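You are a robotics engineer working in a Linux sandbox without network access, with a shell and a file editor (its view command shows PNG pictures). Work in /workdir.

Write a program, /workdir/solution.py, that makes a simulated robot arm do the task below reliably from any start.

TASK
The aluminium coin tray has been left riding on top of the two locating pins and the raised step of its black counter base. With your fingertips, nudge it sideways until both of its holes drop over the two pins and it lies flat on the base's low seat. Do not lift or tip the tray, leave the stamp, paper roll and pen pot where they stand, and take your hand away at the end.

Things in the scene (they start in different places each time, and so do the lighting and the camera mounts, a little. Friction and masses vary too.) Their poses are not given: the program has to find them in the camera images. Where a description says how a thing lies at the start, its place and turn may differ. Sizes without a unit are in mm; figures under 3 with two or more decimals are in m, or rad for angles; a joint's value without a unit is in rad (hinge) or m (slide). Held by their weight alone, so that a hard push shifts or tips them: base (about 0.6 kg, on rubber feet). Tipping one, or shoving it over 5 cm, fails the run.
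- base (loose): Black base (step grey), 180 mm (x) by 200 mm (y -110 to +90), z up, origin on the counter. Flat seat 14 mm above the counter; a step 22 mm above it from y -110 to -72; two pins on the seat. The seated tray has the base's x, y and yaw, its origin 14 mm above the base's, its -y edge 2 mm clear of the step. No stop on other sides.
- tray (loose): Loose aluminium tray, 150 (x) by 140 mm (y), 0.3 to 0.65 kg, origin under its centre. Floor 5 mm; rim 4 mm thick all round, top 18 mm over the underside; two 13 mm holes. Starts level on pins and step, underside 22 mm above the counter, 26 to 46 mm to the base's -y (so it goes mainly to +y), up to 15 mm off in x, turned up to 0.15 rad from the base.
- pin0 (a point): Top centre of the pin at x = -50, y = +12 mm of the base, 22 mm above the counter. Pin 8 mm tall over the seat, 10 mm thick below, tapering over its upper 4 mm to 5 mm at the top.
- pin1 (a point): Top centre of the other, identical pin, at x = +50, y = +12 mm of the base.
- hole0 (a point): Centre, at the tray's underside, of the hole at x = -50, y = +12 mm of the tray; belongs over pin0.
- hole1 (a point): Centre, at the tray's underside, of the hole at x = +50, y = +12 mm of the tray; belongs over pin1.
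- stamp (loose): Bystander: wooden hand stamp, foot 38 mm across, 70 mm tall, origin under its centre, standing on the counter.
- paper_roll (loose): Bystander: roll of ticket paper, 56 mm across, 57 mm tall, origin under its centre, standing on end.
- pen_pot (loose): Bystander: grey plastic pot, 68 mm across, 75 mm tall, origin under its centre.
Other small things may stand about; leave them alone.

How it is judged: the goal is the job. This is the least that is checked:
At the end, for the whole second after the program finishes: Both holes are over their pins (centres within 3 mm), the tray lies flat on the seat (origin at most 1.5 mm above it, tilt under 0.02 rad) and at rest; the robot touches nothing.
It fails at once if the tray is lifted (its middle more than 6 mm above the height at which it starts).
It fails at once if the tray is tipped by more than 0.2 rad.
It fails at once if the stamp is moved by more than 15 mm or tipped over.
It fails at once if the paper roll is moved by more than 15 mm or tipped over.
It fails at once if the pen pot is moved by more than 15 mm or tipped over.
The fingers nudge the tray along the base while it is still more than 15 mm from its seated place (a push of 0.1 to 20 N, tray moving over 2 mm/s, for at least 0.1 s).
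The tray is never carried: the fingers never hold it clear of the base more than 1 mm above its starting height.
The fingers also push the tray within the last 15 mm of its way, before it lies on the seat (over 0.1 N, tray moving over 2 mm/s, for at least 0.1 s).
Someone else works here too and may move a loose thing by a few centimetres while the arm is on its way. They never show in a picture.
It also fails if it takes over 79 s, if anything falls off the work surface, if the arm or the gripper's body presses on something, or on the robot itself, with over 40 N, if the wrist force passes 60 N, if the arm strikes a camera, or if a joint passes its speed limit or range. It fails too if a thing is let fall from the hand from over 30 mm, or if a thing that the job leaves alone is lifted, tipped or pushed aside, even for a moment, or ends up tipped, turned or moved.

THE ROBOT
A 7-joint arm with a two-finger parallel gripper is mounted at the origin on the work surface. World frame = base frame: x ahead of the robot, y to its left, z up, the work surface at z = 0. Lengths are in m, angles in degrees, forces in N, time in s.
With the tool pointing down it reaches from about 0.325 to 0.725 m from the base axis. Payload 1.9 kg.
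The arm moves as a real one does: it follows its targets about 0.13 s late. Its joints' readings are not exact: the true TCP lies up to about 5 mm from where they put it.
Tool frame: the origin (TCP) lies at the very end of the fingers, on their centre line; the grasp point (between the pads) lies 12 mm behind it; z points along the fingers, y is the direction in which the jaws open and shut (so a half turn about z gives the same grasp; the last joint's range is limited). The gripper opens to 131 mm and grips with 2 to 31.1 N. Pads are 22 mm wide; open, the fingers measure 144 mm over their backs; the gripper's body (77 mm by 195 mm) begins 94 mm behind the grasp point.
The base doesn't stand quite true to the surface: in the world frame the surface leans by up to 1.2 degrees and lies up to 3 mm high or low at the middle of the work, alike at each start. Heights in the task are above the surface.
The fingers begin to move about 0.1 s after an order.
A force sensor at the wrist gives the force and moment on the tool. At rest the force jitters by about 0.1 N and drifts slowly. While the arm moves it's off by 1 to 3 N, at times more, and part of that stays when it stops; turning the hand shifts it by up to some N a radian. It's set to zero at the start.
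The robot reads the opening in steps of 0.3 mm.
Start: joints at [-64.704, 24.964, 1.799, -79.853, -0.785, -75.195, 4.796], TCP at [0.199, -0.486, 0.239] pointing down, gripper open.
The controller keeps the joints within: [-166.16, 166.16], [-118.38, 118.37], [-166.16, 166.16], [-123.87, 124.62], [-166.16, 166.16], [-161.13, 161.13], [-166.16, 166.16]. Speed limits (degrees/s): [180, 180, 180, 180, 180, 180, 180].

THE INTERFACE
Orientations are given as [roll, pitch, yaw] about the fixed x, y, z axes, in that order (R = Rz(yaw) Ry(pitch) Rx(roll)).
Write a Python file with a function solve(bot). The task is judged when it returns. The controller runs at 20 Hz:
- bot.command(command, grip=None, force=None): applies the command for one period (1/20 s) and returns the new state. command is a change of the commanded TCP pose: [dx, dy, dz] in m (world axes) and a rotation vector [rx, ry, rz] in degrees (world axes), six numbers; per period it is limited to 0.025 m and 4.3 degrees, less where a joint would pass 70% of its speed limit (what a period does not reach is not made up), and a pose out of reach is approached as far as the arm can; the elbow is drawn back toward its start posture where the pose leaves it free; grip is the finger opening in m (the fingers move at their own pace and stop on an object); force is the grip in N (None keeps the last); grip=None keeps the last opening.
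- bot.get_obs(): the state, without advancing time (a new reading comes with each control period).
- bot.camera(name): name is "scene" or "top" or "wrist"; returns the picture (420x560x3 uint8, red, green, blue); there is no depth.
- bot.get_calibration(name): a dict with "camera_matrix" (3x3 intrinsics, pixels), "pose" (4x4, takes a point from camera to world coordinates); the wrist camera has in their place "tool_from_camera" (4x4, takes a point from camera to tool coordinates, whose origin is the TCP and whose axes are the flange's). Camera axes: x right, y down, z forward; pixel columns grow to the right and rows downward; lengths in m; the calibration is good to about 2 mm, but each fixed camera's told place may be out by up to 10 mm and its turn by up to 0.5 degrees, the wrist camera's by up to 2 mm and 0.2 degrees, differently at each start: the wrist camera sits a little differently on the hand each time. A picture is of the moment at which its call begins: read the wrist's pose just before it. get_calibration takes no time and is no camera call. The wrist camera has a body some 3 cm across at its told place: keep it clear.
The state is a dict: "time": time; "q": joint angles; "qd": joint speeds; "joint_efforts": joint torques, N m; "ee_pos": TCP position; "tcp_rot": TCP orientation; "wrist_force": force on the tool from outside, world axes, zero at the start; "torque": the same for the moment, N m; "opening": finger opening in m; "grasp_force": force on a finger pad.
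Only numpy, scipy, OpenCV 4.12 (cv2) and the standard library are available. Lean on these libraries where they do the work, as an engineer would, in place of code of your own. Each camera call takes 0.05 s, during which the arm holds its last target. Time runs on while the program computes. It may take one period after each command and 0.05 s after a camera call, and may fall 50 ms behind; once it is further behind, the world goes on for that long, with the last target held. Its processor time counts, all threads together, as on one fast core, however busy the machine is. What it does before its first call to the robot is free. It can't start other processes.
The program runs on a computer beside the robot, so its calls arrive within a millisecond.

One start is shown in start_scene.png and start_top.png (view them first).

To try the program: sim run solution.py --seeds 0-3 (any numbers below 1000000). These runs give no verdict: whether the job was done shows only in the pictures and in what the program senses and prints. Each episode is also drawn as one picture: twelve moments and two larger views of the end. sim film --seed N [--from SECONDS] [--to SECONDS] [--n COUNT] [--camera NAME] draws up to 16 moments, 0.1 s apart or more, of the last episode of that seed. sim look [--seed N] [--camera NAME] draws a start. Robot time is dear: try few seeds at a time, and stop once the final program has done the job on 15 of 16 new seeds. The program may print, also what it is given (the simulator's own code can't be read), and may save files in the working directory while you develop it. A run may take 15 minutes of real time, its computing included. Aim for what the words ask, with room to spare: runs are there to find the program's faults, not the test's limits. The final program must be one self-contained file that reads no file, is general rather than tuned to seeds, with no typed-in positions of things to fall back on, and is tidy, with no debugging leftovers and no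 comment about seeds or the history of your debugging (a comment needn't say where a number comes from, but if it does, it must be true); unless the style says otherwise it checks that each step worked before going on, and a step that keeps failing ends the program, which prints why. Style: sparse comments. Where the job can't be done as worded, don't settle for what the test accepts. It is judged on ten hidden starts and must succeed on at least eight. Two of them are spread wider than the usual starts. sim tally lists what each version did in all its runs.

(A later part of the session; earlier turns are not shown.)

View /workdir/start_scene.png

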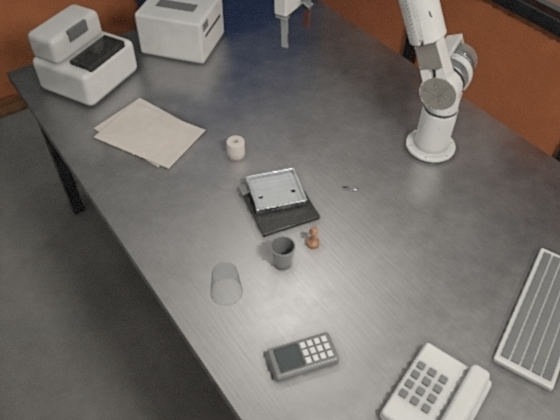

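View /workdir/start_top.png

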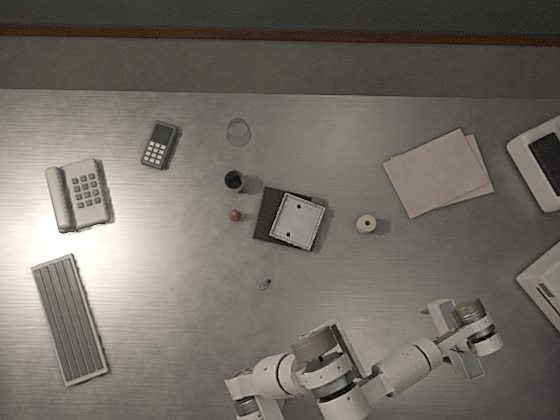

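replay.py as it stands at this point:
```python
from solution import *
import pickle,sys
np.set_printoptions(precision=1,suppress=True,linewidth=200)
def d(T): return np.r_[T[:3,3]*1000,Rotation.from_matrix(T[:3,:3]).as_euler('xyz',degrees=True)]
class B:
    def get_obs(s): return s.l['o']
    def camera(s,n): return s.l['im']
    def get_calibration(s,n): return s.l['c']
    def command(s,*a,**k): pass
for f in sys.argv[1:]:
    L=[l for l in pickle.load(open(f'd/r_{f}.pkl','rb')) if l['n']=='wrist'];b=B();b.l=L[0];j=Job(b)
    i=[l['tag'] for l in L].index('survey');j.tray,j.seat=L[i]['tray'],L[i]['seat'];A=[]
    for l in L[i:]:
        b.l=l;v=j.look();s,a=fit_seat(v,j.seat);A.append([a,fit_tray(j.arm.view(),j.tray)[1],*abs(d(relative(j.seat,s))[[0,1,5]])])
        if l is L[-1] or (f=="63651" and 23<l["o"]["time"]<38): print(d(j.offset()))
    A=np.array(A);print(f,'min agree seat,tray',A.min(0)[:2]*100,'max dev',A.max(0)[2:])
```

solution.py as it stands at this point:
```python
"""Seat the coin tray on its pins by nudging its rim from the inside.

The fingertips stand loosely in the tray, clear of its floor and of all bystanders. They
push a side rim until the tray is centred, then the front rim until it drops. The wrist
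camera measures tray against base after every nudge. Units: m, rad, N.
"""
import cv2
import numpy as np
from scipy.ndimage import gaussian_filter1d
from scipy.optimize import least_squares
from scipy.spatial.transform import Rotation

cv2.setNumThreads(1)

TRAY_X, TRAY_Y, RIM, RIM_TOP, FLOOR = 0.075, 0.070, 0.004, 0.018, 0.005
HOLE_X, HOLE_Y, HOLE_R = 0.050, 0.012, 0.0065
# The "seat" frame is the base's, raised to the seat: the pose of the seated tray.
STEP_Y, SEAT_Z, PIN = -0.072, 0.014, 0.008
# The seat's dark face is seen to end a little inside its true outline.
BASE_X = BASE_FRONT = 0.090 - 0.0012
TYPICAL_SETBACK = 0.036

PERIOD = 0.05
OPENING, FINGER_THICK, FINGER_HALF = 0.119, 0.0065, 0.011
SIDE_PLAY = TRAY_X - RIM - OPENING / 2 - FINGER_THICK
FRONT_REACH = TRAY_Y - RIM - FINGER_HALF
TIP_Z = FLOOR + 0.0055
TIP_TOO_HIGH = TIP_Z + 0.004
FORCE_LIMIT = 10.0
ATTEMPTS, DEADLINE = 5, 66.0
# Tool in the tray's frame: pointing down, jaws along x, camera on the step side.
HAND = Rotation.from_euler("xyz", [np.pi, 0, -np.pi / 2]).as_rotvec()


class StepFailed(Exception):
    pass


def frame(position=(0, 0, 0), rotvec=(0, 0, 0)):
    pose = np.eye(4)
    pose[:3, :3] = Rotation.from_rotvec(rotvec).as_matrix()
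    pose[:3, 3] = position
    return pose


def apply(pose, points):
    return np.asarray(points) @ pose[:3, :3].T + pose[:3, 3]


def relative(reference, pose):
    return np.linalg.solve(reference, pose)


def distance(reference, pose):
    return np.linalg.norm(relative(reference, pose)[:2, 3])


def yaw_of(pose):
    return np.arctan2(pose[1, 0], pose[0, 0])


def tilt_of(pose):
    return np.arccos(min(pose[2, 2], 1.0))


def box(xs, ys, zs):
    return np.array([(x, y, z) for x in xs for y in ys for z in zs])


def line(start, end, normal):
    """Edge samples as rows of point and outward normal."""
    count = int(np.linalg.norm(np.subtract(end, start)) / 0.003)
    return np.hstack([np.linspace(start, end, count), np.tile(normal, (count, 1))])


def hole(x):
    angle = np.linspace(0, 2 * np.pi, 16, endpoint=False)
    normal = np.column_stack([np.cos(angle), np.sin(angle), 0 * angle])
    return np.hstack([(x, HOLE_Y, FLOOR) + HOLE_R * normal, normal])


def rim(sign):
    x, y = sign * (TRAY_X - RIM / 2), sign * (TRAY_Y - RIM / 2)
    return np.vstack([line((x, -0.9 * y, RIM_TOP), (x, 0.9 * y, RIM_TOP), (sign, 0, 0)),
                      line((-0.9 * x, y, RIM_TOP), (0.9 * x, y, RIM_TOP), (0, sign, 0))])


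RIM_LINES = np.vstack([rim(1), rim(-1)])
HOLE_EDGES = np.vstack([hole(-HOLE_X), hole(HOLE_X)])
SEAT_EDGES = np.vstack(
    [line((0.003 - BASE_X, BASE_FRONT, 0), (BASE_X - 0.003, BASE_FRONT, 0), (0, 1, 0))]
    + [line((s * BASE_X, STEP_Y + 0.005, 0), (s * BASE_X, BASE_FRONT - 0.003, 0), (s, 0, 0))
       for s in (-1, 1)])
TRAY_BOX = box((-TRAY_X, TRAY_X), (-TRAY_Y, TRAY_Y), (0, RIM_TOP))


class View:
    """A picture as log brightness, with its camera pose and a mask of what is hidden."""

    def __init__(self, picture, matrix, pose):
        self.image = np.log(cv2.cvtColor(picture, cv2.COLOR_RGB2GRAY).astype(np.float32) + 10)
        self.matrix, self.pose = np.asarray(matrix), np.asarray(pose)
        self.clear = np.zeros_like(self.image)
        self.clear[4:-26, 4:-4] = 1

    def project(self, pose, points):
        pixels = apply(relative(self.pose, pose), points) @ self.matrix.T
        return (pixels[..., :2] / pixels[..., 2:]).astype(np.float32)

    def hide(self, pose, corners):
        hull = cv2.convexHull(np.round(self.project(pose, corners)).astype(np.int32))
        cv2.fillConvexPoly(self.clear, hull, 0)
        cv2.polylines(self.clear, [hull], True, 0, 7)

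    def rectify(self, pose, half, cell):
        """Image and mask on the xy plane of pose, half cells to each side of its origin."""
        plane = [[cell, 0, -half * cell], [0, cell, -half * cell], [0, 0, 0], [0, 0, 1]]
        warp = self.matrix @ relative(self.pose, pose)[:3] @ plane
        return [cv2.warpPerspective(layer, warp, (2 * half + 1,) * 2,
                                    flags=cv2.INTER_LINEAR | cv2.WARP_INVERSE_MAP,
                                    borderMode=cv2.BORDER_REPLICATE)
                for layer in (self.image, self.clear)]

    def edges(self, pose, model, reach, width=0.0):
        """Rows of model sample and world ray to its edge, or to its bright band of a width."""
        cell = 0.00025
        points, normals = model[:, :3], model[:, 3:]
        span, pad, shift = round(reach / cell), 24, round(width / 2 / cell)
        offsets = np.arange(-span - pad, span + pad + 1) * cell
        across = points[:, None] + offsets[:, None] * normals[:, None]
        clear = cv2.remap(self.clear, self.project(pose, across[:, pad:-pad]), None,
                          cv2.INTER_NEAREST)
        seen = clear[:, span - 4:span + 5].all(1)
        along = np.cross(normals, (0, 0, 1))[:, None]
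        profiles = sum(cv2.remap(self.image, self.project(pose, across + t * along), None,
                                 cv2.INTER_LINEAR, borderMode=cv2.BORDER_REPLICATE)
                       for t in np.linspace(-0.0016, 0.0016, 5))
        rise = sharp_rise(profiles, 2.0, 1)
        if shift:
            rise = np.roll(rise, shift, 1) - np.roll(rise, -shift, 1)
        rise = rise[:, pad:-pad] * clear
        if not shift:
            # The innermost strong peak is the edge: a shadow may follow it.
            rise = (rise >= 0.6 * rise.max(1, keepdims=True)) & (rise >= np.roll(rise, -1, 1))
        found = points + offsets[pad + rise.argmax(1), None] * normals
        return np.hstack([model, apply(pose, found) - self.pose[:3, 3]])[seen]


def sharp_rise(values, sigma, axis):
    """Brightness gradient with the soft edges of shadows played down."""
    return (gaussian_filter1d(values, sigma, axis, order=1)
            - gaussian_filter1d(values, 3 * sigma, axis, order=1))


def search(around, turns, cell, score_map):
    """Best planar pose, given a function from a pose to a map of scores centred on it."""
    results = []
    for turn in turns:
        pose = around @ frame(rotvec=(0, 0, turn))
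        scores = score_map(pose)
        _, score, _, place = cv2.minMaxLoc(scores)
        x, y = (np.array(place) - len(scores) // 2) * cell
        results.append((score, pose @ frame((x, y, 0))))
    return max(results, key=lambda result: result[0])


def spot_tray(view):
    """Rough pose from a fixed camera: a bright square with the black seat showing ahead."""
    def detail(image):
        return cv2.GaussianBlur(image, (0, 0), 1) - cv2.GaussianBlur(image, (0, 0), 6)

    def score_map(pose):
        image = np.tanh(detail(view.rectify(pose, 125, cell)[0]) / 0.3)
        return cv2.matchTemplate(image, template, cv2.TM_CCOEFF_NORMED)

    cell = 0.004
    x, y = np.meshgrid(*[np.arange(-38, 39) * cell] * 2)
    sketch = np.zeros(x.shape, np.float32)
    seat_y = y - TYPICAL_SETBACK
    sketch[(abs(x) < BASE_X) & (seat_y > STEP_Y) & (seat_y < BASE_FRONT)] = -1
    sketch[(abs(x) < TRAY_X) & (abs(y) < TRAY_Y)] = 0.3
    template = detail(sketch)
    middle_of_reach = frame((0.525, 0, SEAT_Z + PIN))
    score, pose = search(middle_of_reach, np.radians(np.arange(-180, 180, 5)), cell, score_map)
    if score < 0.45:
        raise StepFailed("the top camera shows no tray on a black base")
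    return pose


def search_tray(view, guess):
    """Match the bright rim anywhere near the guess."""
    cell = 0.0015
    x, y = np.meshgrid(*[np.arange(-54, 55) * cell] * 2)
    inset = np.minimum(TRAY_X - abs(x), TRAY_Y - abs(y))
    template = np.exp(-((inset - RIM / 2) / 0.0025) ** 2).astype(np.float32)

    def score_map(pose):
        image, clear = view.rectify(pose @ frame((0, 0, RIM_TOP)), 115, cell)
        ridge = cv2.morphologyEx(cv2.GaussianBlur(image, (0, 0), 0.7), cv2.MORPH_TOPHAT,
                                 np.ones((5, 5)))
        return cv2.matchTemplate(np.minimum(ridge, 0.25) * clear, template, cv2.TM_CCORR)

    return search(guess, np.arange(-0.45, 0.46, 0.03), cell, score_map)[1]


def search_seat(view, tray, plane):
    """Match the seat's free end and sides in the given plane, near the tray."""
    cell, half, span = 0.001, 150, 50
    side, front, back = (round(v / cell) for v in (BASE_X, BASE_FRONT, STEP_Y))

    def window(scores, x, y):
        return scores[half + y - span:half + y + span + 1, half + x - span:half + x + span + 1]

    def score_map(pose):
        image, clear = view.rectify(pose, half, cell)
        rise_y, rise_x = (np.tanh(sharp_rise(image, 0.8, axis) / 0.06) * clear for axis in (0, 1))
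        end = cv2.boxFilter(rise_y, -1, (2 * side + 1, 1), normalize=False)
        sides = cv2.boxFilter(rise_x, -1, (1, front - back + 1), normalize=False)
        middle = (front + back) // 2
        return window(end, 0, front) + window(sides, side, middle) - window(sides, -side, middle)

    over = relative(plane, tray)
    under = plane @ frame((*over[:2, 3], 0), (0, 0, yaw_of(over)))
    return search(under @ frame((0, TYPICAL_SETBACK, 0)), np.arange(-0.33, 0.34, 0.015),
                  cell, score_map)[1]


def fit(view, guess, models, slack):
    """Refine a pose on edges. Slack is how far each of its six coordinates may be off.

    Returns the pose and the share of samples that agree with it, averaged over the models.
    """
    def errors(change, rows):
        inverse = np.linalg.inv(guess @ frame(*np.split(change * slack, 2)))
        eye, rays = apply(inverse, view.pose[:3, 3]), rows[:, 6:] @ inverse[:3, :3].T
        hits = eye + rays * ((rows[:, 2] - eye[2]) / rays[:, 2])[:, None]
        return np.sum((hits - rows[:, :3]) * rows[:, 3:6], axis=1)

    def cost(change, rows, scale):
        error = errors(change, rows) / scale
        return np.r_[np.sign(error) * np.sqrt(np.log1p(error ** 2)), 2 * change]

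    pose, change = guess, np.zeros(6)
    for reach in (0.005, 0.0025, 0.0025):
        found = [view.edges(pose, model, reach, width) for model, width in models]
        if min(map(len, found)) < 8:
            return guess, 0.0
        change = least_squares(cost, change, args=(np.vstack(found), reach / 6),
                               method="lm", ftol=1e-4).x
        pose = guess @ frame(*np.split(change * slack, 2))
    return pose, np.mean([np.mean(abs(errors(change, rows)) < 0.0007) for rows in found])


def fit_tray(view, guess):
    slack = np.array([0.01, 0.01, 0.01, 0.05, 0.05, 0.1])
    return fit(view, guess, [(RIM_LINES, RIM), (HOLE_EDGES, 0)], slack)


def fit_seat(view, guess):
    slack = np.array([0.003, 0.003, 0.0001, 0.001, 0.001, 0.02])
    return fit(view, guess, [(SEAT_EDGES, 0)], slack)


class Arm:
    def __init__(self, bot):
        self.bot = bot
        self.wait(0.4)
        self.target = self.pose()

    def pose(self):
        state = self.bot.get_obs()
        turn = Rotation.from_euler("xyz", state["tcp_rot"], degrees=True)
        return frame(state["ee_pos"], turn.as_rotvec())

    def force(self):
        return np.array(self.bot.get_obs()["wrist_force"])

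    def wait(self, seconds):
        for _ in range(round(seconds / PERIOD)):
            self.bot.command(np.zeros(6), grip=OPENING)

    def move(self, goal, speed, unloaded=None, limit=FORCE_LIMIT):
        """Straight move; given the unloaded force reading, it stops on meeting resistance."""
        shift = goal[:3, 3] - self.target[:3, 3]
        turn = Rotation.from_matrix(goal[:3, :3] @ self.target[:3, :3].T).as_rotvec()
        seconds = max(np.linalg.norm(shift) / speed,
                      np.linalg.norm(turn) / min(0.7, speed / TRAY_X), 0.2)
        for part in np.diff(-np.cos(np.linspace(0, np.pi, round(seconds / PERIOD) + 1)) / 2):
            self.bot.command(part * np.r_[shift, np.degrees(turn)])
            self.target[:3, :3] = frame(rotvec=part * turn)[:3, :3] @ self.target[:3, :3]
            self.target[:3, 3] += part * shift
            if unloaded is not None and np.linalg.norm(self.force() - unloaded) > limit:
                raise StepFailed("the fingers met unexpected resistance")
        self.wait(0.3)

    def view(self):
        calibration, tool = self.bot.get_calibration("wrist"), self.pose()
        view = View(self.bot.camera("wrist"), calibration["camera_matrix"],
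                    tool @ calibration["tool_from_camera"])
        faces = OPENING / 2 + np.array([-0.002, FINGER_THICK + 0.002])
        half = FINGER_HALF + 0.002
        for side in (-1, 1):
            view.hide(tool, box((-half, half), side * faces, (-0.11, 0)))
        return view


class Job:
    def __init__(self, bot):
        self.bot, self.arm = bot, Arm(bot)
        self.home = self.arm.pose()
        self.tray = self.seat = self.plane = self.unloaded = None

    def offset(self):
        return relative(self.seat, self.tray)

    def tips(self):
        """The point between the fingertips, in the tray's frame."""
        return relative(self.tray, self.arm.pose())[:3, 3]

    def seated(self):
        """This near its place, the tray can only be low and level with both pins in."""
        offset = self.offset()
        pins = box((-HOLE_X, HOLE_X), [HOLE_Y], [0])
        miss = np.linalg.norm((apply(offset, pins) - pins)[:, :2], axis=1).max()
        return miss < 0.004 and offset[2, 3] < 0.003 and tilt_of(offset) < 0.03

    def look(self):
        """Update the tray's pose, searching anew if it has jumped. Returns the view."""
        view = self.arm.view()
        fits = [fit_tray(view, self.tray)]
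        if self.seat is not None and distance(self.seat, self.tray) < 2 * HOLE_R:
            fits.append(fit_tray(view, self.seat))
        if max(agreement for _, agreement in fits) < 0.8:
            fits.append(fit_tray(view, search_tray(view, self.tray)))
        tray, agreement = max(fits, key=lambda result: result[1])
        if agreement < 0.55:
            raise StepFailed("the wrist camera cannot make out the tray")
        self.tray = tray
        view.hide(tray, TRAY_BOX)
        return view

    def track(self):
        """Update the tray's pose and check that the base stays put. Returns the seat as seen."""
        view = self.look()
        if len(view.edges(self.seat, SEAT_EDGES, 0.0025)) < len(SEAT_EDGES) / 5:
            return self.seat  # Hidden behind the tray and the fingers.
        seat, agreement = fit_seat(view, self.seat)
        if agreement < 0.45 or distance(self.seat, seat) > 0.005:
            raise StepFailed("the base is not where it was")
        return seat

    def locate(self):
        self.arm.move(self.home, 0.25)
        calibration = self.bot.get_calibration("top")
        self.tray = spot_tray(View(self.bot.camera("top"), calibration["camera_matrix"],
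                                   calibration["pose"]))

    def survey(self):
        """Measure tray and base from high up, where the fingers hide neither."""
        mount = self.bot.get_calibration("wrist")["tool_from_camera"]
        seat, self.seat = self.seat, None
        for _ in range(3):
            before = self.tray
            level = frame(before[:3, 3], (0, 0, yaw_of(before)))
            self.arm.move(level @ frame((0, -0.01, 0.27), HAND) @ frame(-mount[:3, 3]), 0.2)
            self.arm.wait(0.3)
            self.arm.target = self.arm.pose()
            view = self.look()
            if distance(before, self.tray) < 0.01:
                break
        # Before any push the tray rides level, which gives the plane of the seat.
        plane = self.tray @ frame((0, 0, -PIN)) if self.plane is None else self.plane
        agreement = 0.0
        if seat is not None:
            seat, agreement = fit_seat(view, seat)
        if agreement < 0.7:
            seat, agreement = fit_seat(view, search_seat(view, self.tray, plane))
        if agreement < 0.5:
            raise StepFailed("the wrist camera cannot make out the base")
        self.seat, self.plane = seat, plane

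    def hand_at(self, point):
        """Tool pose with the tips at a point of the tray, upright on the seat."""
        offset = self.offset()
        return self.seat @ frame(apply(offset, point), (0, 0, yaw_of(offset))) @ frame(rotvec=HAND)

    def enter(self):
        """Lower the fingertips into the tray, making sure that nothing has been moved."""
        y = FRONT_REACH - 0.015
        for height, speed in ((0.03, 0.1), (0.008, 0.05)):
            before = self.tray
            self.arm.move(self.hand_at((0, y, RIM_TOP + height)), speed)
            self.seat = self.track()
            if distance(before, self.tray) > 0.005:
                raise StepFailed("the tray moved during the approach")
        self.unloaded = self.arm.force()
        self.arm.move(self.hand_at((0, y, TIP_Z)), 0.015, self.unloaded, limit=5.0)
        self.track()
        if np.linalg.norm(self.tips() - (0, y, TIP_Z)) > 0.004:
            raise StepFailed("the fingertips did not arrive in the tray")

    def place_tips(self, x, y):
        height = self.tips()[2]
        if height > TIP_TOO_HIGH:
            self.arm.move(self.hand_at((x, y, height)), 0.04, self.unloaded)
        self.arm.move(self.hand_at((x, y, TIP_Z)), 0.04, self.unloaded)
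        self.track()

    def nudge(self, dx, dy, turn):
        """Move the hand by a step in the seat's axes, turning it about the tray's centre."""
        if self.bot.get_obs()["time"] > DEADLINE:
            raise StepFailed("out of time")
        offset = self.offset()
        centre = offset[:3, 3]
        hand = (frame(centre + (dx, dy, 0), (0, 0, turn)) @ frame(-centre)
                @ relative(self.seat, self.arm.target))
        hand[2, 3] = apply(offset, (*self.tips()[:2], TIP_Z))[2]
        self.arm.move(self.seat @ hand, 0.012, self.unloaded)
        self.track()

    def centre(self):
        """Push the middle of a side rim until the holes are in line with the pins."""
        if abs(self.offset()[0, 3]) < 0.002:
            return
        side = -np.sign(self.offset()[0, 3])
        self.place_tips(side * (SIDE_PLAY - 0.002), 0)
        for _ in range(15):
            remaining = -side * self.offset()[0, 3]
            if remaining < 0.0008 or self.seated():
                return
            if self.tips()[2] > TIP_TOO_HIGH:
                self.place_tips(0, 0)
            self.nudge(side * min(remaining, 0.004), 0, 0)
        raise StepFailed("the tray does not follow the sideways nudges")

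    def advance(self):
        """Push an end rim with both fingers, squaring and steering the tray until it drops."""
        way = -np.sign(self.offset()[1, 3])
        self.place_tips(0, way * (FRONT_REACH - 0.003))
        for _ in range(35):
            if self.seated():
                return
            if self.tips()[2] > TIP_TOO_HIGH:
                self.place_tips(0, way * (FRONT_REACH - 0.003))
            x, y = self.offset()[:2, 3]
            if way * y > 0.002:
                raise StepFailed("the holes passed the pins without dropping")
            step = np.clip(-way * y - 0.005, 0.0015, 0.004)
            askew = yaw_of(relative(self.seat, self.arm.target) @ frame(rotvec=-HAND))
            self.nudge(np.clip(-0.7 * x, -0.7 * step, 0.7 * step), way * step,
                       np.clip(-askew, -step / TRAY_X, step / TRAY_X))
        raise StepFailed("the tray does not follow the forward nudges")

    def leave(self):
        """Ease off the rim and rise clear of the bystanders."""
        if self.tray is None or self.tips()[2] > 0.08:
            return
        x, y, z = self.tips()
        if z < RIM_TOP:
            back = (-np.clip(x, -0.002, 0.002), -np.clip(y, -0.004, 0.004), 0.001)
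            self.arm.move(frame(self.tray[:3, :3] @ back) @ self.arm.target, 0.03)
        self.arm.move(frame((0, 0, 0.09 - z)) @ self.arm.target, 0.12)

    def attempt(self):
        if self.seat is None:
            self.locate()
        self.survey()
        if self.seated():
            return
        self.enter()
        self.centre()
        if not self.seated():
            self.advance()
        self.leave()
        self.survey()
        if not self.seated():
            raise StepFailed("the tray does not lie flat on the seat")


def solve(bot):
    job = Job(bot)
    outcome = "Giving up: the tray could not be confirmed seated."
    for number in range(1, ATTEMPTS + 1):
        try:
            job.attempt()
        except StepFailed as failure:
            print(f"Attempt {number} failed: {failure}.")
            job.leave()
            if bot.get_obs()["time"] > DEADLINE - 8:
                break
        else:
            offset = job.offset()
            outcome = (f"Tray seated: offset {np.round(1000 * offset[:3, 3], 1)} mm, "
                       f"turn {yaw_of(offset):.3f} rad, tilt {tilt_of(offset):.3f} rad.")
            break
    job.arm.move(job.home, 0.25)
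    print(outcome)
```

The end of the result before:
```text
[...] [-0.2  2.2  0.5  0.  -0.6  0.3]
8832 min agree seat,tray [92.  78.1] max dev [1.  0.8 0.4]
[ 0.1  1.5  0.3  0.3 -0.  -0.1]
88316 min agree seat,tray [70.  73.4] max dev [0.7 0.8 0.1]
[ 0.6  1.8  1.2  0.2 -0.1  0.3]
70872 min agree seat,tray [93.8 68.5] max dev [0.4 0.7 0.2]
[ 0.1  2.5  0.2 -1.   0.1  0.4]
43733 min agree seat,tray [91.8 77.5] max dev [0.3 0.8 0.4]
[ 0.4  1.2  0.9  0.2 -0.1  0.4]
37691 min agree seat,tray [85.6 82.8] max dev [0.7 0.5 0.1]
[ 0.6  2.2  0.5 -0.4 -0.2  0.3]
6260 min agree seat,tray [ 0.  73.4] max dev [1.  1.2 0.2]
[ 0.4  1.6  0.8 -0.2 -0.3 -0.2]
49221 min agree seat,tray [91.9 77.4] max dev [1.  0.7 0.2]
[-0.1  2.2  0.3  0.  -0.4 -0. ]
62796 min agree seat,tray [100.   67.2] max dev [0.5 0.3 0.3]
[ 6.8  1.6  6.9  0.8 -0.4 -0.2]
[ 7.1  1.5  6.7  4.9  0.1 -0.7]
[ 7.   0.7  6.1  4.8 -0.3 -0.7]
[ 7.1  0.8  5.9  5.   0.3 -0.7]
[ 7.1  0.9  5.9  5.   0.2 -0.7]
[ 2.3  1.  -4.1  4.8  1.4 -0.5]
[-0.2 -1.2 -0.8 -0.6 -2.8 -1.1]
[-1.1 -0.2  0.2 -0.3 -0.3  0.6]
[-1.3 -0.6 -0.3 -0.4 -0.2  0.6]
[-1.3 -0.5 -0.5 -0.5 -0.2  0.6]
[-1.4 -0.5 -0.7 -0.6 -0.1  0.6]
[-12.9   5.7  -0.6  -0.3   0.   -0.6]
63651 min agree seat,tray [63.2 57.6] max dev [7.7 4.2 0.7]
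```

```bash
cd /workdir; cp solution.py prev.py; (cat p0.py; cat <<'E'
r('reach, width=0.0):','reach):')
r('"""Rows of model sample and world ray to its edge, or to its bright band of a width."""','"""Rows of each visible model sample and the world ray to where it is seen."""')
r('round(width / 2 / cell)','round(RIM / 2 / cell)')
r('        if shift:\n','        if model is RIM_LINES:\n            # A bright band: a rise, then a fall.\n')
r('if not shift:','if model is SEAT_EDGES:')
r('reach, width) for model, width in','reach) for model in')
r('[(RIM_LINES, RIM), (HOLE_EDGES, 0)]','[RIM_LINES, HOLE_EDGES]')
r('[(SEAT_EDGES, 0)]','[SEAT_EDGES]')
open('solution.py','w').write(s)
E
) > patch.py; python3 patch.py;OMP_NUM_THREADS=1 python3 replay.py 10070 8832 88316 70872 43733 37691 6260 49221 62796 | grep agree
(cat solution.py tail.py; tail -n 11 fault.py) > f2.py; mv f2.py fault.py; tail -n 12 fault.py | head -3; sim run fault.py --seeds 11 | tail -n 22
```

```text
10070 min agree seat,tray [97.7 77.5] max dev [0.5 0.9 0.2]
8832 min agree seat,tray [92.  76.6] max dev [1.  0.8 0.4]
88316 min agree seat,tray [68.4 75. ] max dev [0.7 0.8 0.1]
70872 min agree seat,tray [93.8 71.3] max dev [0.4 0.7 0.2]
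43733 min agree seat,tray [91.8 77.5] max dev [0.3 0.8 0.4]
37691 min agree seat,tray [85.6 81.2] max dev [0.7 0.5 0.1]
6260 min agree seat,tray [ 0.  73.4] max dev [1.  1.2 0.2]
49221 min agree seat,tray [91.9 77.4] max dev [1.  0.7 0.2]
62796 min agree seat,tray [100.   67.2] max dev [0.5 0.3 0.3]
        pickle.dump(LOG,open(f'd/r_{k}.pkl','wb'))
_e=Job.enter;_t=Job.track;_l=Job.leave
def e(s):
     16.4 place_tips [  0.4 -26.4   7.4  -0.2  -0.4  -6.2] tips [-0.2 51.3 10.4] seat [526.   28.4  14.4 -18.9] F [0.3 0.1 0.1]
     17.2 nudge      [  0.1 -24.4   7.3  -0.1  -0.3  -4.3] tips [-1.7 53.2 10.1] seat [526.   28.4  14.4 -18.9] F [-0.5 -0.9 -0.5]
     17.9 nudge      [  0.4 -20.    7.3  -0.1  -0.4  -1.2] tips [-1.6 53.3 10.6] seat [526.   28.4  14.4 -18.9] F [-0.3 -0.5 -0.1]
     18.6 nudge      [  1.  -17.2   7.3  -0.   -0.2   0. ] tips [-1.7 54.1 10.5] seat [526.   28.4  14.4 -18.9] F [-0.7 -0.7  0.6]
     19.3 nudge      [  0.5 -12.9   7.3  -0.   -0.2   0. ] tips [-1.8 54.1 10.5] seat [526.   28.4  14.4 -18.9] F [ 0.1 -0.8  0.7]
     20.0 nudge      [-0.3 -9.2  7.3  0.  -0.2 -0. ] tips [-1.7 54.2 10.4] seat [526.   28.4  14.4 -18.9] F [-0.4 -1.5  1.1]
     20.8 nudge      [-0.  -5.1  7.2  0.  -0.2  0. ] tips [-1.7 54.3 10.4] seat [526.   28.4  14.4 -18.9] F [-0.5 -1.   1. ]
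     21.4 nudge      [-0.  -3.4  7.3 -0.  -0.2  0. ] tips [-1.7 54.1 10.4] seat [526.   28.4  14.4 -18.9] F [-0.3 -0.5  0.9]
     21.9 nudge      [ 0.1 -2.2  7.3  0.1 -0.3  0. ] tips [-1.7 54.1 10.3] seat [526.   28.4  14.4 -18.9] F [-0.5 -0.7  0.8]
     22.5 nudge      [ 0.  -0.5  7.1  0.3 -0.4  0. ] tips [-1.6 54.1 10.3] seat [526.   28.4  14.4 -18.9] F [-0.3 -0.8  1. ]
     23.0 nudge      [ 0.   1.   7.2  0.3 -0.3  0. ] tips [-1.7 54.  10.4] seat [526.   28.4  14.4 -18.9] F [-0.1 -0.9  1. ]
     23.6 nudge      [-0.1  2.5  7.2  0.3 -0.5 -0. ] tips [-1.7 54.  10.4] seat [526.   28.4  14.4 -18.9] F [-0.4 -0.7  0.7]
    Attempt 1 failed: the holes passed the pins without dropping.
     26.2 survey     [ 7.4  1.7  6.9  5.   0.2 -0.7] tips [-13.9  68.9  87.6] seat [519.4  31.2  14.4 -19. ] F [-0.1 -0.1  0.5]
     29.5 enter      [ 7.1  1.6  6.1  5.2 -0.1 -0.6] tips [-0.1 40.2 10.8] seat [519.3  30.9  14.4 -19. ] F [-0.4 -0.2  0.1]
     30.9 place_tips [ 7.5  0.9  5.1  4.5  2.7 -0.3] tips [-3.9  0.7 11.3] seat [519.3  30.9  14.4 -19. ] F [ 0.2  0.3 -0.1]
     31.7 nudge      [-0.9 -0.4 -0.3 -0.  -0.3  0.7] tips [ 0.8  1.1 16. ] seat [519.3  30.9  14.4 -19. ] F [ 0.1 -0.1 -0.2]
     34.0 survey     [-0.6 -0.3  0.2  0.2  0.1  0.7] tips [-12.8  60.1  92.4] seat [519.5  31.5  14.4 -18.9] F [-0.1 -0.3  0. ]
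    Tray seated: offset [-0.6 -0.3  0.2] mm, turn 0.012 rad, tilt 0.004 rad.
    log 63651
seed 11 drawn, picture: /workdir/pics/film_18_11.png
1 run
```

```bash
cd /workdir; sed -i 's/agreement < 0.55/agreement < 0.5/' solution.py; sed -n '/^class Job/,$p' solution.py; awk 'length>100' solution.py; sim run solution.py --seeds 100-107 | tee r1.txt
```

```text
class Job:
    def __init__(self, bot):
        self.bot, self.arm = bot, Arm(bot)
        self.home = self.arm.pose()
        self.tray = self.seat = self.plane = self.unloaded = None

    def offset(self):
        return relative(self.seat, self.tray)

    def tips(self):
        """The point between the fingertips, in the tray's frame."""
        return relative(self.tray, self.arm.pose())[:3, 3]

    def seated(self):
        """This near its place, the tray can only be low and level with both pins in."""
        offset = self.offset()
        pins = box((-HOLE_X, HOLE_X), [HOLE_Y], [0])
        miss = np.linalg.norm((apply(offset, pins) - pins)[:, :2], axis=1).max()
        return miss < 0.004 and offset[2, 3] < 0.003 and tilt_of(offset) < 0.03

    def look(self):
        """Update the tray's pose, searching anew if it has jumped. Returns the view."""
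        view = self.arm.view()
        fits = [fit_tray(view, self.tray)]
        if self.seat is not None and distance(self.seat, self.tray) < 2 * HOLE_R:
            fits.append(fit_tray(view, self.seat))
        if max(agreement for _, agreement in fits) < 0.8:
            fits.append(fit_tray(view, search_tray(view, self.tray)))
        tray, agreement = max(fits, key=lambda result: result[1])
        if agreement < 0.5:
            raise StepFailed("the wrist camera cannot make out the tray")
        self.tray = tray
        view.hide(tray, TRAY_BOX)
        return view

    def track(self):
        """Update the tray's pose and check that the base stays put. Returns the seat as seen."""
        view = self.look()
        if len(view.edges(self.seat, SEAT_EDGES, 0.0025)) < len(SEAT_EDGES) / 5:
            return self.seat  # Hidden behind the tray and the fingers.
        seat, agreement = fit_seat(view, self.seat)
        if agreement < 0.45 or distance(self.seat, seat) > 0.005:
            raise StepFailed("the base is not where it was")
        return seat

    def locate(self):
        self.arm.move(self.home, 0.25)
        calibration = self.bot.get_calibration("top")
        self.tray = spot_tray(View(self.bot.camera("top"), calibration["camera_matrix"],
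                                   calibration["pose"]))

    def survey(self):
        """Measure tray and base from high up, where the fingers hide neither."""
        mount = self.bot.get_calibration("wrist")["tool_from_camera"]
        seat, self.seat = self.seat, None
        for _ in range(3):
            before = self.tray
            level = frame(before[:3, 3], (0, 0, yaw_of(before)))
            self.arm.move(level @ frame((0, -0.01, 0.27), HAND) @ frame(-mount[:3, 3]), 0.2)
            self.arm.wait(0.3)
            self.arm.target = self.arm.pose()
            view = self.look()
            if distance(before, self.tray) < 0.01:
                break
        # Before any push the tray rides level, which gives the plane of the seat.
        plane = self.tray @ frame((0, 0, -PIN)) if self.plane is None else self.plane
        agreement = 0.0
        if seat is not None:
            seat, agreement = fit_seat(view, seat)
        if agreement < 0.7:
            seat, agreement = fit_seat(view, search_seat(view, self.tray, plane))
        if agreement < 0.5:
            raise StepFailed("the wrist camera cannot make out the base")
        self.seat, self.plane = seat, plane

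    def hand_at(self, point):
        """Tool pose with the tips at a point of the tray, upright on the seat."""
        offset = self.offset()
        return self.seat @ frame(apply(offset, point), (0, 0, yaw_of(offset))) @ frame(rotvec=HAND)

    def enter(self):
        """Lower the fingertips into the tray, making sure that nothing has been moved."""
        y = FRONT_REACH - 0.015
        for height, speed in ((0.03, 0.1), (0.008, 0.05)):
            before = self.tray
            self.arm.move(self.hand_at((0, y, RIM_TOP + height)), speed)
            self.seat = self.track()
            if distance(before, self.tray) > 0.005:
                raise StepFailed("the tray moved during the approach")
        self.unloaded = self.arm.force()
        self.arm.move(self.hand_at((0, y, TIP_Z)), 0.015, self.unloaded, limit=5.0)
        self.track()
        if np.linalg.norm(self.tips() - (0, y, TIP_Z)) > 0.004:
            raise StepFailed("the fingertips did not arrive in the tray")

    def place_tips(self, x, y):
        height = self.tips()[2]
        if height > TIP_TOO_HIGH:
            self.arm.move(self.hand_at((x, y, height)), 0.04, self.unloaded)
        self.arm.move(self.hand_at((x, y, TIP_Z)), 0.04, self.unloaded)
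        self.track()

    def nudge(self, dx, dy, turn):
        """Move the hand by a step in the seat's axes, turning it about the tray's centre."""
        if self.bot.get_obs()["time"] > DEADLINE:
            raise StepFailed("out of time")
        offset = self.offset()
        centre = offset[:3, 3]
        hand = (frame(centre + (dx, dy, 0), (0, 0, turn)) @ frame(-centre)
                @ relative(self.seat, self.arm.target))
        hand[2, 3] = apply(offset, (*self.tips()[:2], TIP_Z))[2]
        self.arm.move(self.seat @ hand, 0.012, self.unloaded)
        self.track()

    def centre(self):
        """Push the middle of a side rim until the holes are in line with the pins."""
        if abs(self.offset()[0, 3]) < 0.002:
            return
        side = -np.sign(self.offset()[0, 3])
        self.place_tips(side * (SIDE_PLAY - 0.002), 0)
        for _ in range(15):
            remaining = -side * self.offset()[0, 3]
            if remaining < 0.0008 or self.seated():
                return
            if self.tips()[2] > TIP_TOO_HIGH:
                self.place_tips(0, 0)
            self.nudge(side * min(remaining, 0.004), 0, 0)
        raise StepFailed("the tray does not follow the sideways nudges")

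    def advance(self):
        """Push an end rim with both fingers, squaring and steering the tray until it drops."""
        way = -np.sign(self.offset()[1, 3])
        self.place_tips(0, way * (FRONT_REACH - 0.003))
        for _ in range(35):
            if self.seated():
                return
            if self.tips()[2] > TIP_TOO_HIGH:
                self.place_tips(0, way * (FRONT_REACH - 0.003))
            x, y = self.offset()[:2, 3]
            if way * y > 0.002:
                raise StepFailed("the holes passed the pins without dropping")
            step = np.clip(-way * y - 0.005, 0.0015, 0.004)
            askew = yaw_of(relative(self.seat, self.arm.target) @ frame(rotvec=-HAND))
            self.nudge(np.clip(-0.7 * x, -0.7 * step, 0.7 * step), way * step,
                       np.clip(-askew, -step / TRAY_X, step / TRAY_X))
        raise StepFailed("the tray does not follow the forward nudges")

    def leave(self):
        """Ease off the rim and rise clear of the bystanders."""
        if self.tray is None or self.tips()[2] > 0.08:
            return
        x, y, z = self.tips()
        if z < RIM_TOP:
            back = (-np.clip(x, -0.002, 0.002), -np.clip(y, -0.004, 0.004), 0.001)
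            self.arm.move(frame(self.tray[:3, :3] @ back) @ self.arm.target, 0.03)
        self.arm.move(frame((0, 0, 0.09 - z)) @ self.arm.target, 0.12)

    def attempt(self):
        if self.seat is None:
            self.locate()
        self.survey()
        if self.seated():
            return
        self.enter()
        self.centre()
        if not self.seated():
            self.advance()
        self.leave()
        self.survey()
        if not self.seated():
            raise StepFailed("the tray does not lie flat on the seat")


def solve(bot):
    job = Job(bot)
    outcome = "Giving up: the tray could not be confirmed seated."
    for number in range(1, ATTEMPTS + 1):
        try:
            job.attempt()
        except StepFailed as failure:
            print(f"Attempt {number} failed: {failure}.")
            job.leave()
            if bot.get_obs()["time"] > DEADLINE - 8:
                break
        else:
            offset = job.offset()
            outcome = (f"Tray seated: offset {np.round(1000 * offset[:3, 3], 1)} mm, "
                       f"turn {yaw_of(offset):.3f} rad, tilt {tilt_of(offset):.3f} rad.")
            break
    job.arm.move(job.home, 0.25)
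    print(outcome)
seed 100: ran (28.37 s, 0.42 s of it while the program computed)
  peaks (forces smoothed over 0.04 s; joint_speed as a share of its limit): {'wrist_N': 2.33, 'joint_speed': 0.43}
  printed:
    Tray seated: offset [-0.4  1.5 -0.1] mm, turn -0.006 rad, tilt 0.005 rad.
seed 101: ran (25.84 s, 0.44 s of it while the program computed)
  peaks (forces smoothed over 0.04 s; joint_speed as a share of its limit): {'wrist_N': 1.24, 'joint_speed': 0.36}
  printed:
    Tray seated: offset [-0.   1.8  0.5] mm, turn -0.001 rad, tilt 0.001 rad.
seed 102: ran (27.42 s, 0.42 s of it while the program computed)
  peaks (forces smoothed over 0.04 s; joint_speed as a share of its limit): {'wrist_N': 1.04, 'joint_speed': 0.4}
  printed:
    Tray seated: offset [-0.1  1.5  0.3] mm, turn -0.002 rad, tilt 0.003 rad.
seed 103: ran (27.77 s, 0.42 s of it while the program computed)
  peaks (forces smoothed over 0.04 s; joint_speed as a share of its limit): {'wrist_N': 1.53, 'joint_speed': 0.31}
  printed:
    Tray seated: offset [0.  1.3 0.8] mm, turn -0.000 rad, tilt 0.001 rad.
seed 104: ran (26.32 s, 0.42 s of it while the program computed)
  peaks (forces smoothed over 0.04 s; joint_speed as a share of its limit): {'wrist_N': 1.98, 'joint_speed': 0.45}
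  printed:
    Tray seated: offset [-0.1  1.   0.1] mm, turn 0.000 rad, tilt 0.005 rad.
seed 105: ran (28.49 s, 0.39 s of it while the program computed)
  peaks (forces smoothed over 0.04 s; joint_speed as a share of its limit): {'wrist_N': 2.63, 'joint_speed': 0.38}
  printed:
    Tray seated: offset [-0.   1.6  0.3] mm, turn 0.001 rad, tilt 0.005 rad.
seed 106: ran (27.47 s, 0.62 s of it while the program computed)
  peaks (forces smoothed over 0.04 s; joint_speed as a share of its limit): {'wrist_N': 1.71, 'joint_speed': 0.37}
  printed:
    Tray seated: offset [0.3 1.3 0.6] mm, turn 0.003 rad, tilt 0.010 rad.
seed 107: ran (24.65 s, 0.5 s of it while the program computed)
  peaks (forces smoothed over 0.04 s; joint_speed as a share of its limit): {'wrist_N': 2.35, 'joint_speed': 0.36}
  printed:
    Tray seated: offset [0.2 1.4 1. ] mm, turn 0.002 rad, tilt 0.010 rad.
seed 100 drawn, picture: /workdir/pics/film_26_100.png
seed 101 drawn, picture: /workdir/pics/film_26_101.png
seed 102 drawn, picture: /workdir/pics/film_26_102.png
seed 103 drawn, picture: /workdir/pics/film_26_103.png
seed 104 drawn, picture: /workdir/pics/film_26_104.png
seed 105 drawn, picture: /workdir/pics/film_26_105.png
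seed 106 drawn, picture: /workdir/pics/film_26_106.png
seed 107 drawn, picture: /workdir/pics/film_26_107.png
8 run
```

```bash
cd /workdir; sim run solution.py --seeds 108-115 | tee r2.txt; sim tally; sim film --seed 100 --from 23.8 --to 24 --n 1 --camera wrist; python3 -c "
import cv2,glob,os
f=max(glob.glob('pics/*'),key=os.path.getmtime);print(f,cv2.imread(f).shape)"
```

View /workdir/pics/film_26_105.png

```text
seed 108: ran (28.97 s, 0.72 s of it while the program computed)
  peaks (forces smoothed over 0.04 s; joint_speed as a share of its limit): {'wrist_N': 1.65, 'joint_speed': 0.37}
  printed:
    Tray seated: offset [-0.2  0.8  1. ] mm, turn 0.006 rad, tilt 0.012 rad.
seed 109: ran (27.84 s, 0.44 s of it while the program computed)
  peaks (forces smoothed over 0.04 s; joint_speed as a share of its limit): {'wrist_N': 1.61, 'joint_speed': 0.42}
  printed:
    Tray seated: offset [-0.2  1.7  0.3] mm, turn 0.004 rad, tilt 0.003 rad.
seed 110: ran (26.17 s, 0.33 s of it while the program computed)
  peaks (forces smoothed over 0.04 s; joint_speed as a share of its limit): {'wrist_N': 2.14, 'joint_speed': 0.33}
  printed:
    Tray seated: offset [0.1 1.1 0.7] mm, turn -0.002 rad, tilt 0.002 rad.
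seed 111: ran (27.53 s, 0.48 s of it while the program computed)
  peaks (forces smoothed over 0.04 s; joint_speed as a share of its limit): {'wrist_N': 2.35, 'joint_speed': 0.36}
  printed:
    Tray seated: offset [0.6 0.5 0.3] mm, turn -0.014 rad, tilt 0.016 rad.
seed 112: ran (29.09 s, 0.34 s of it while the program computed)
  peaks (forces smoothed over 0.04 s; joint_speed as a share of its limit): {'wrist_N': 1.54, 'joint_speed': 0.4}
  printed:
    Tray seated: offset [-0.2  1.6  0.6] mm, turn -0.004 rad, tilt 0.005 rad.
seed 113: ran (20.39 s, 0.39 s of it while the program computed)
  peaks (forces smoothed over 0.04 s; joint_speed as a share of its limit): {'wrist_N': 1.59, 'joint_speed': 0.33}
  printed:
    Tray seated: offset [0.1 1.5 0.3] mm, turn 0.003 rad, tilt 0.008 rad.
seed 114: ran (24.72 s, 0.37 s of it while the program computed)
  peaks (forces smoothed over 0.04 s; joint_speed as a share of its limit): {'wrist_N': 2.21, 'joint_speed': 0.34}
  printed:
    Tray seated: offset [0.2 2.  0.1] mm, turn -0.001 rad, tilt 0.007 rad.
seed 115: ran (30.55 s, 0.4 s of it while the program computed)
  peaks (forces smoothed over 0.04 s; joint_speed as a share of its limit): {'wrist_N': 2.65, 'joint_speed': 0.36}
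  printed:
    Tray seated: offset [-0.   1.   0.9] mm, turn -0.001 rad, tilt 0.005 rad.
seed 108 drawn, picture: /workdir/pics/film_34_108.png
seed 109 drawn, picture: /workdir/pics/film_34_109.png
seed 110 drawn, picture: /workdir/pics/film_34_110.png
seed 111 drawn, picture: /workdir/pics/film_34_111.png
seed 112 drawn, picture: /workdir/pics/film_34_112.png
seed 113 drawn, picture: /workdir/pics/film_34_113.png
seed 114 drawn, picture: /workdir/pics/film_34_114.png
seed 115 drawn, picture: /workdir/pics/film_34_115.png
8 run
version 1, e0.py: 1 runs, on seeds 1; peak wrist force 0 N, highest fall 0 mm, largest shift of a thing to be left alone 0 mm
version 2, e1.py: 4 runs, on seeds 1-4; peak wrist force 2 N, highest fall 0 mm, largest shift of a thing to be left alone 0 mm
version 3, dbg.py: 2 runs, on seeds 3-4; peak wrist force 6 N, highest fall 1 mm, largest shift of a thing to be left alone 0 mm
version 4, dbg.py: 3 runs, on seeds 0-2; peak wrist force 2 N, highest fall 1 mm, largest shift of a thing to be left alone 0 mm
version 5, dbg.py: 6 runs, on seeds 5-10; peak wrist force 2 N, highest fall 1 mm, largest shift of a thing to be left alone 0 mm
version 6, fault.py: 1 runs, on seeds 11; peak wrist force 11 N, highest fall 1 mm, largest shift of a thing to be left alone 0 mm
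version 7, fault.py: 1 runs, on seeds 11; peak wrist force 2 N, highest fall 1 mm, largest shift of a thing to be left alone 0 mm
version 8, solution.py as it stands: 16 runs, on seeds 100-115; peak wrist force 3 N, highest fall 1 mm, largest shift of a thing to be left alone 0 mm
picture: /workdir/pics/part_0_100.png
pics/part_0_100.png (450, 1200, 3)
```

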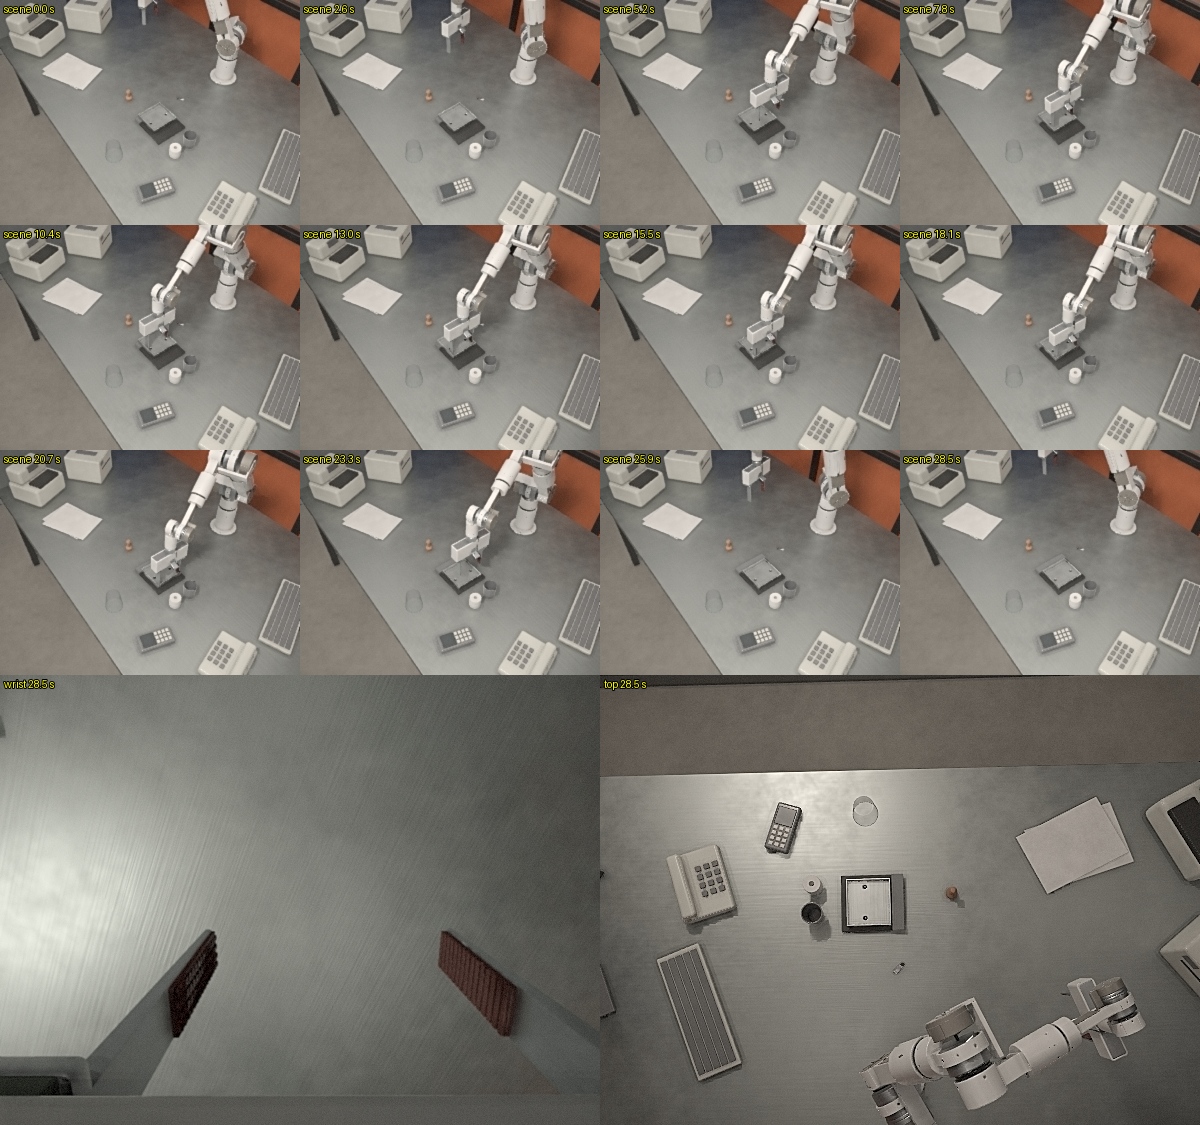

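```bash
cd /workdir; python3 - <<'E'
import re,subprocess,cv2,numpy as np
R=[]
for s,t in re.findall(r'seed (\d+): ran \(([\d.]+) s',open('r1.txt').read()+open('r2.txt').read()):
    t=float(t)-4.1
    o=subprocess.run(f'sim film --seed {s} --from {t:.1f} --to {t+.1:.1f} --n 1 --camera wrist',shell=True,capture_output=True,text=True).stdout
    im=cv2.imread(o.split()[-1])[0:340,110:490].copy();cv2.putText(im,s,(5,330),0,.7,(0,255,255),2);R.append(im)
cv2.imwrite('m.png',np.vstack([np.hstack(R[i:i+4]) for i in range(0,16,4)]))
E
```

View /workdir/m.png

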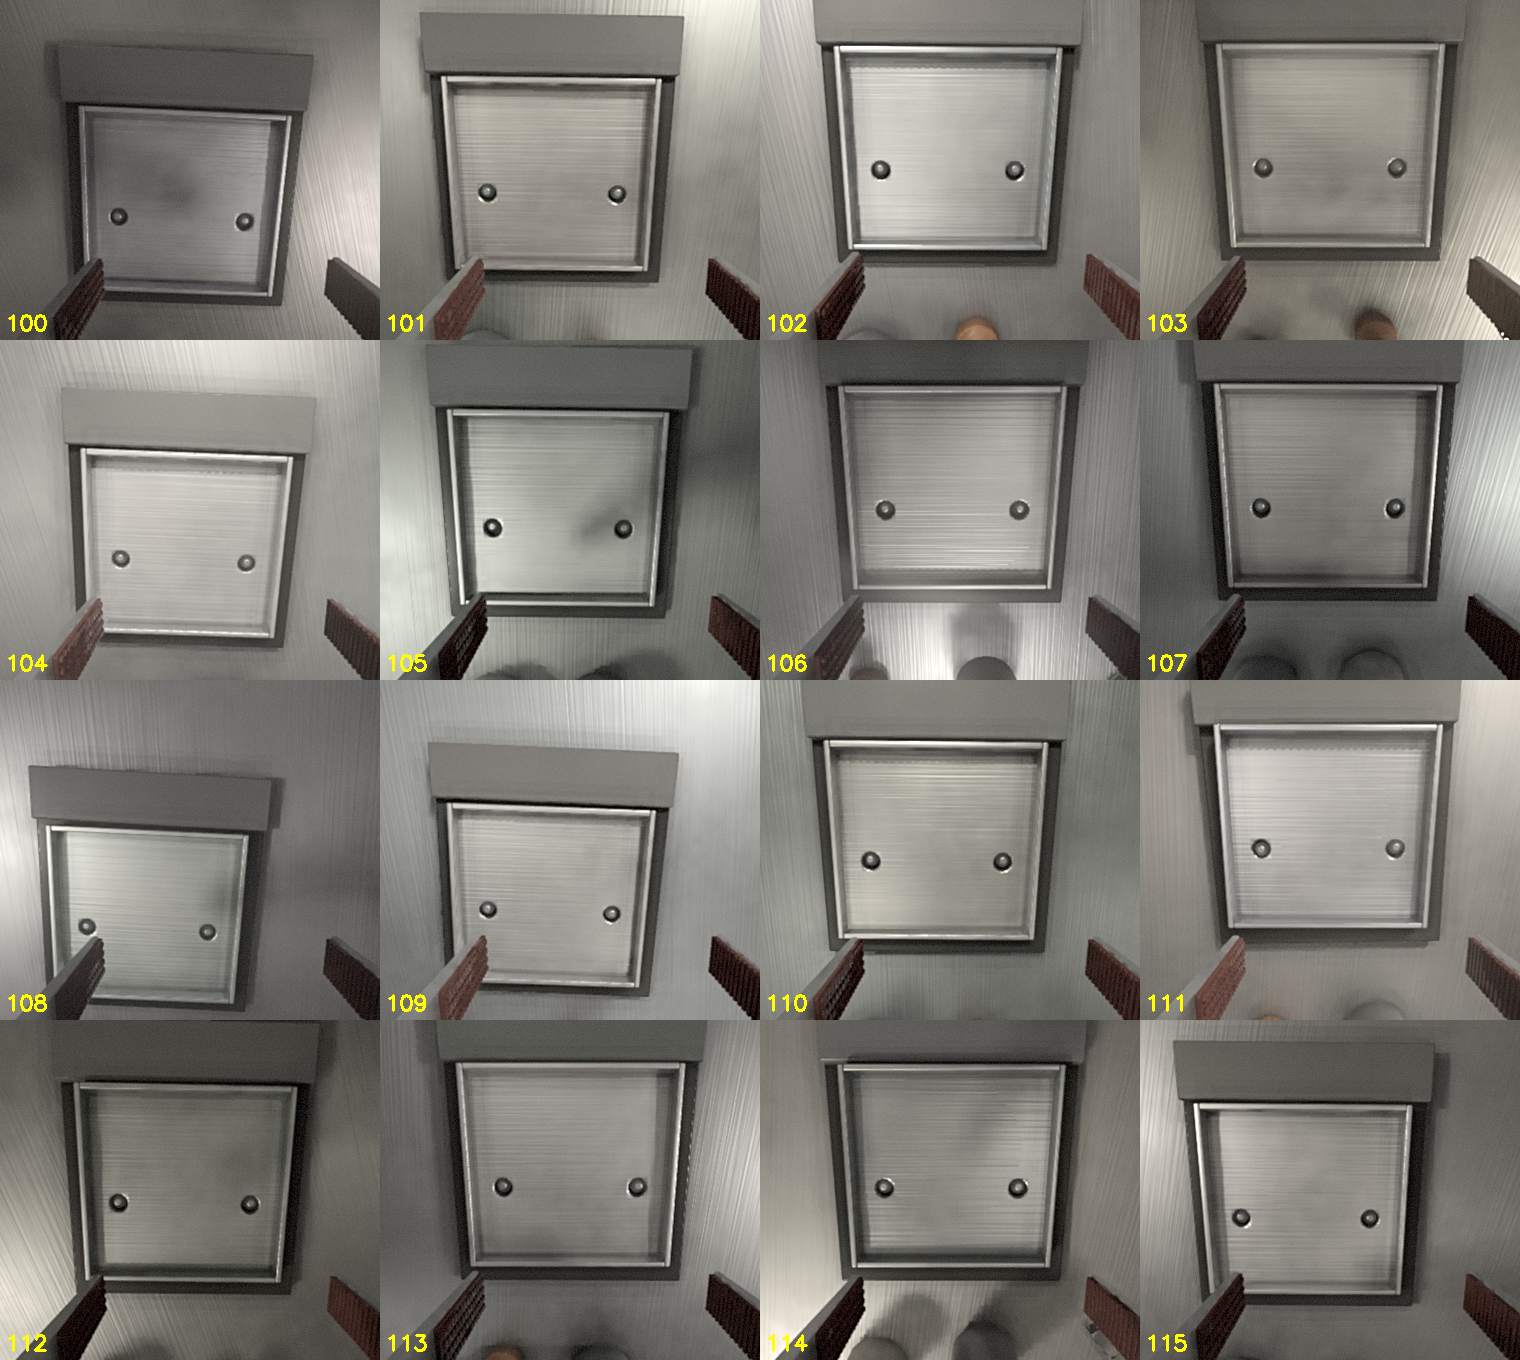

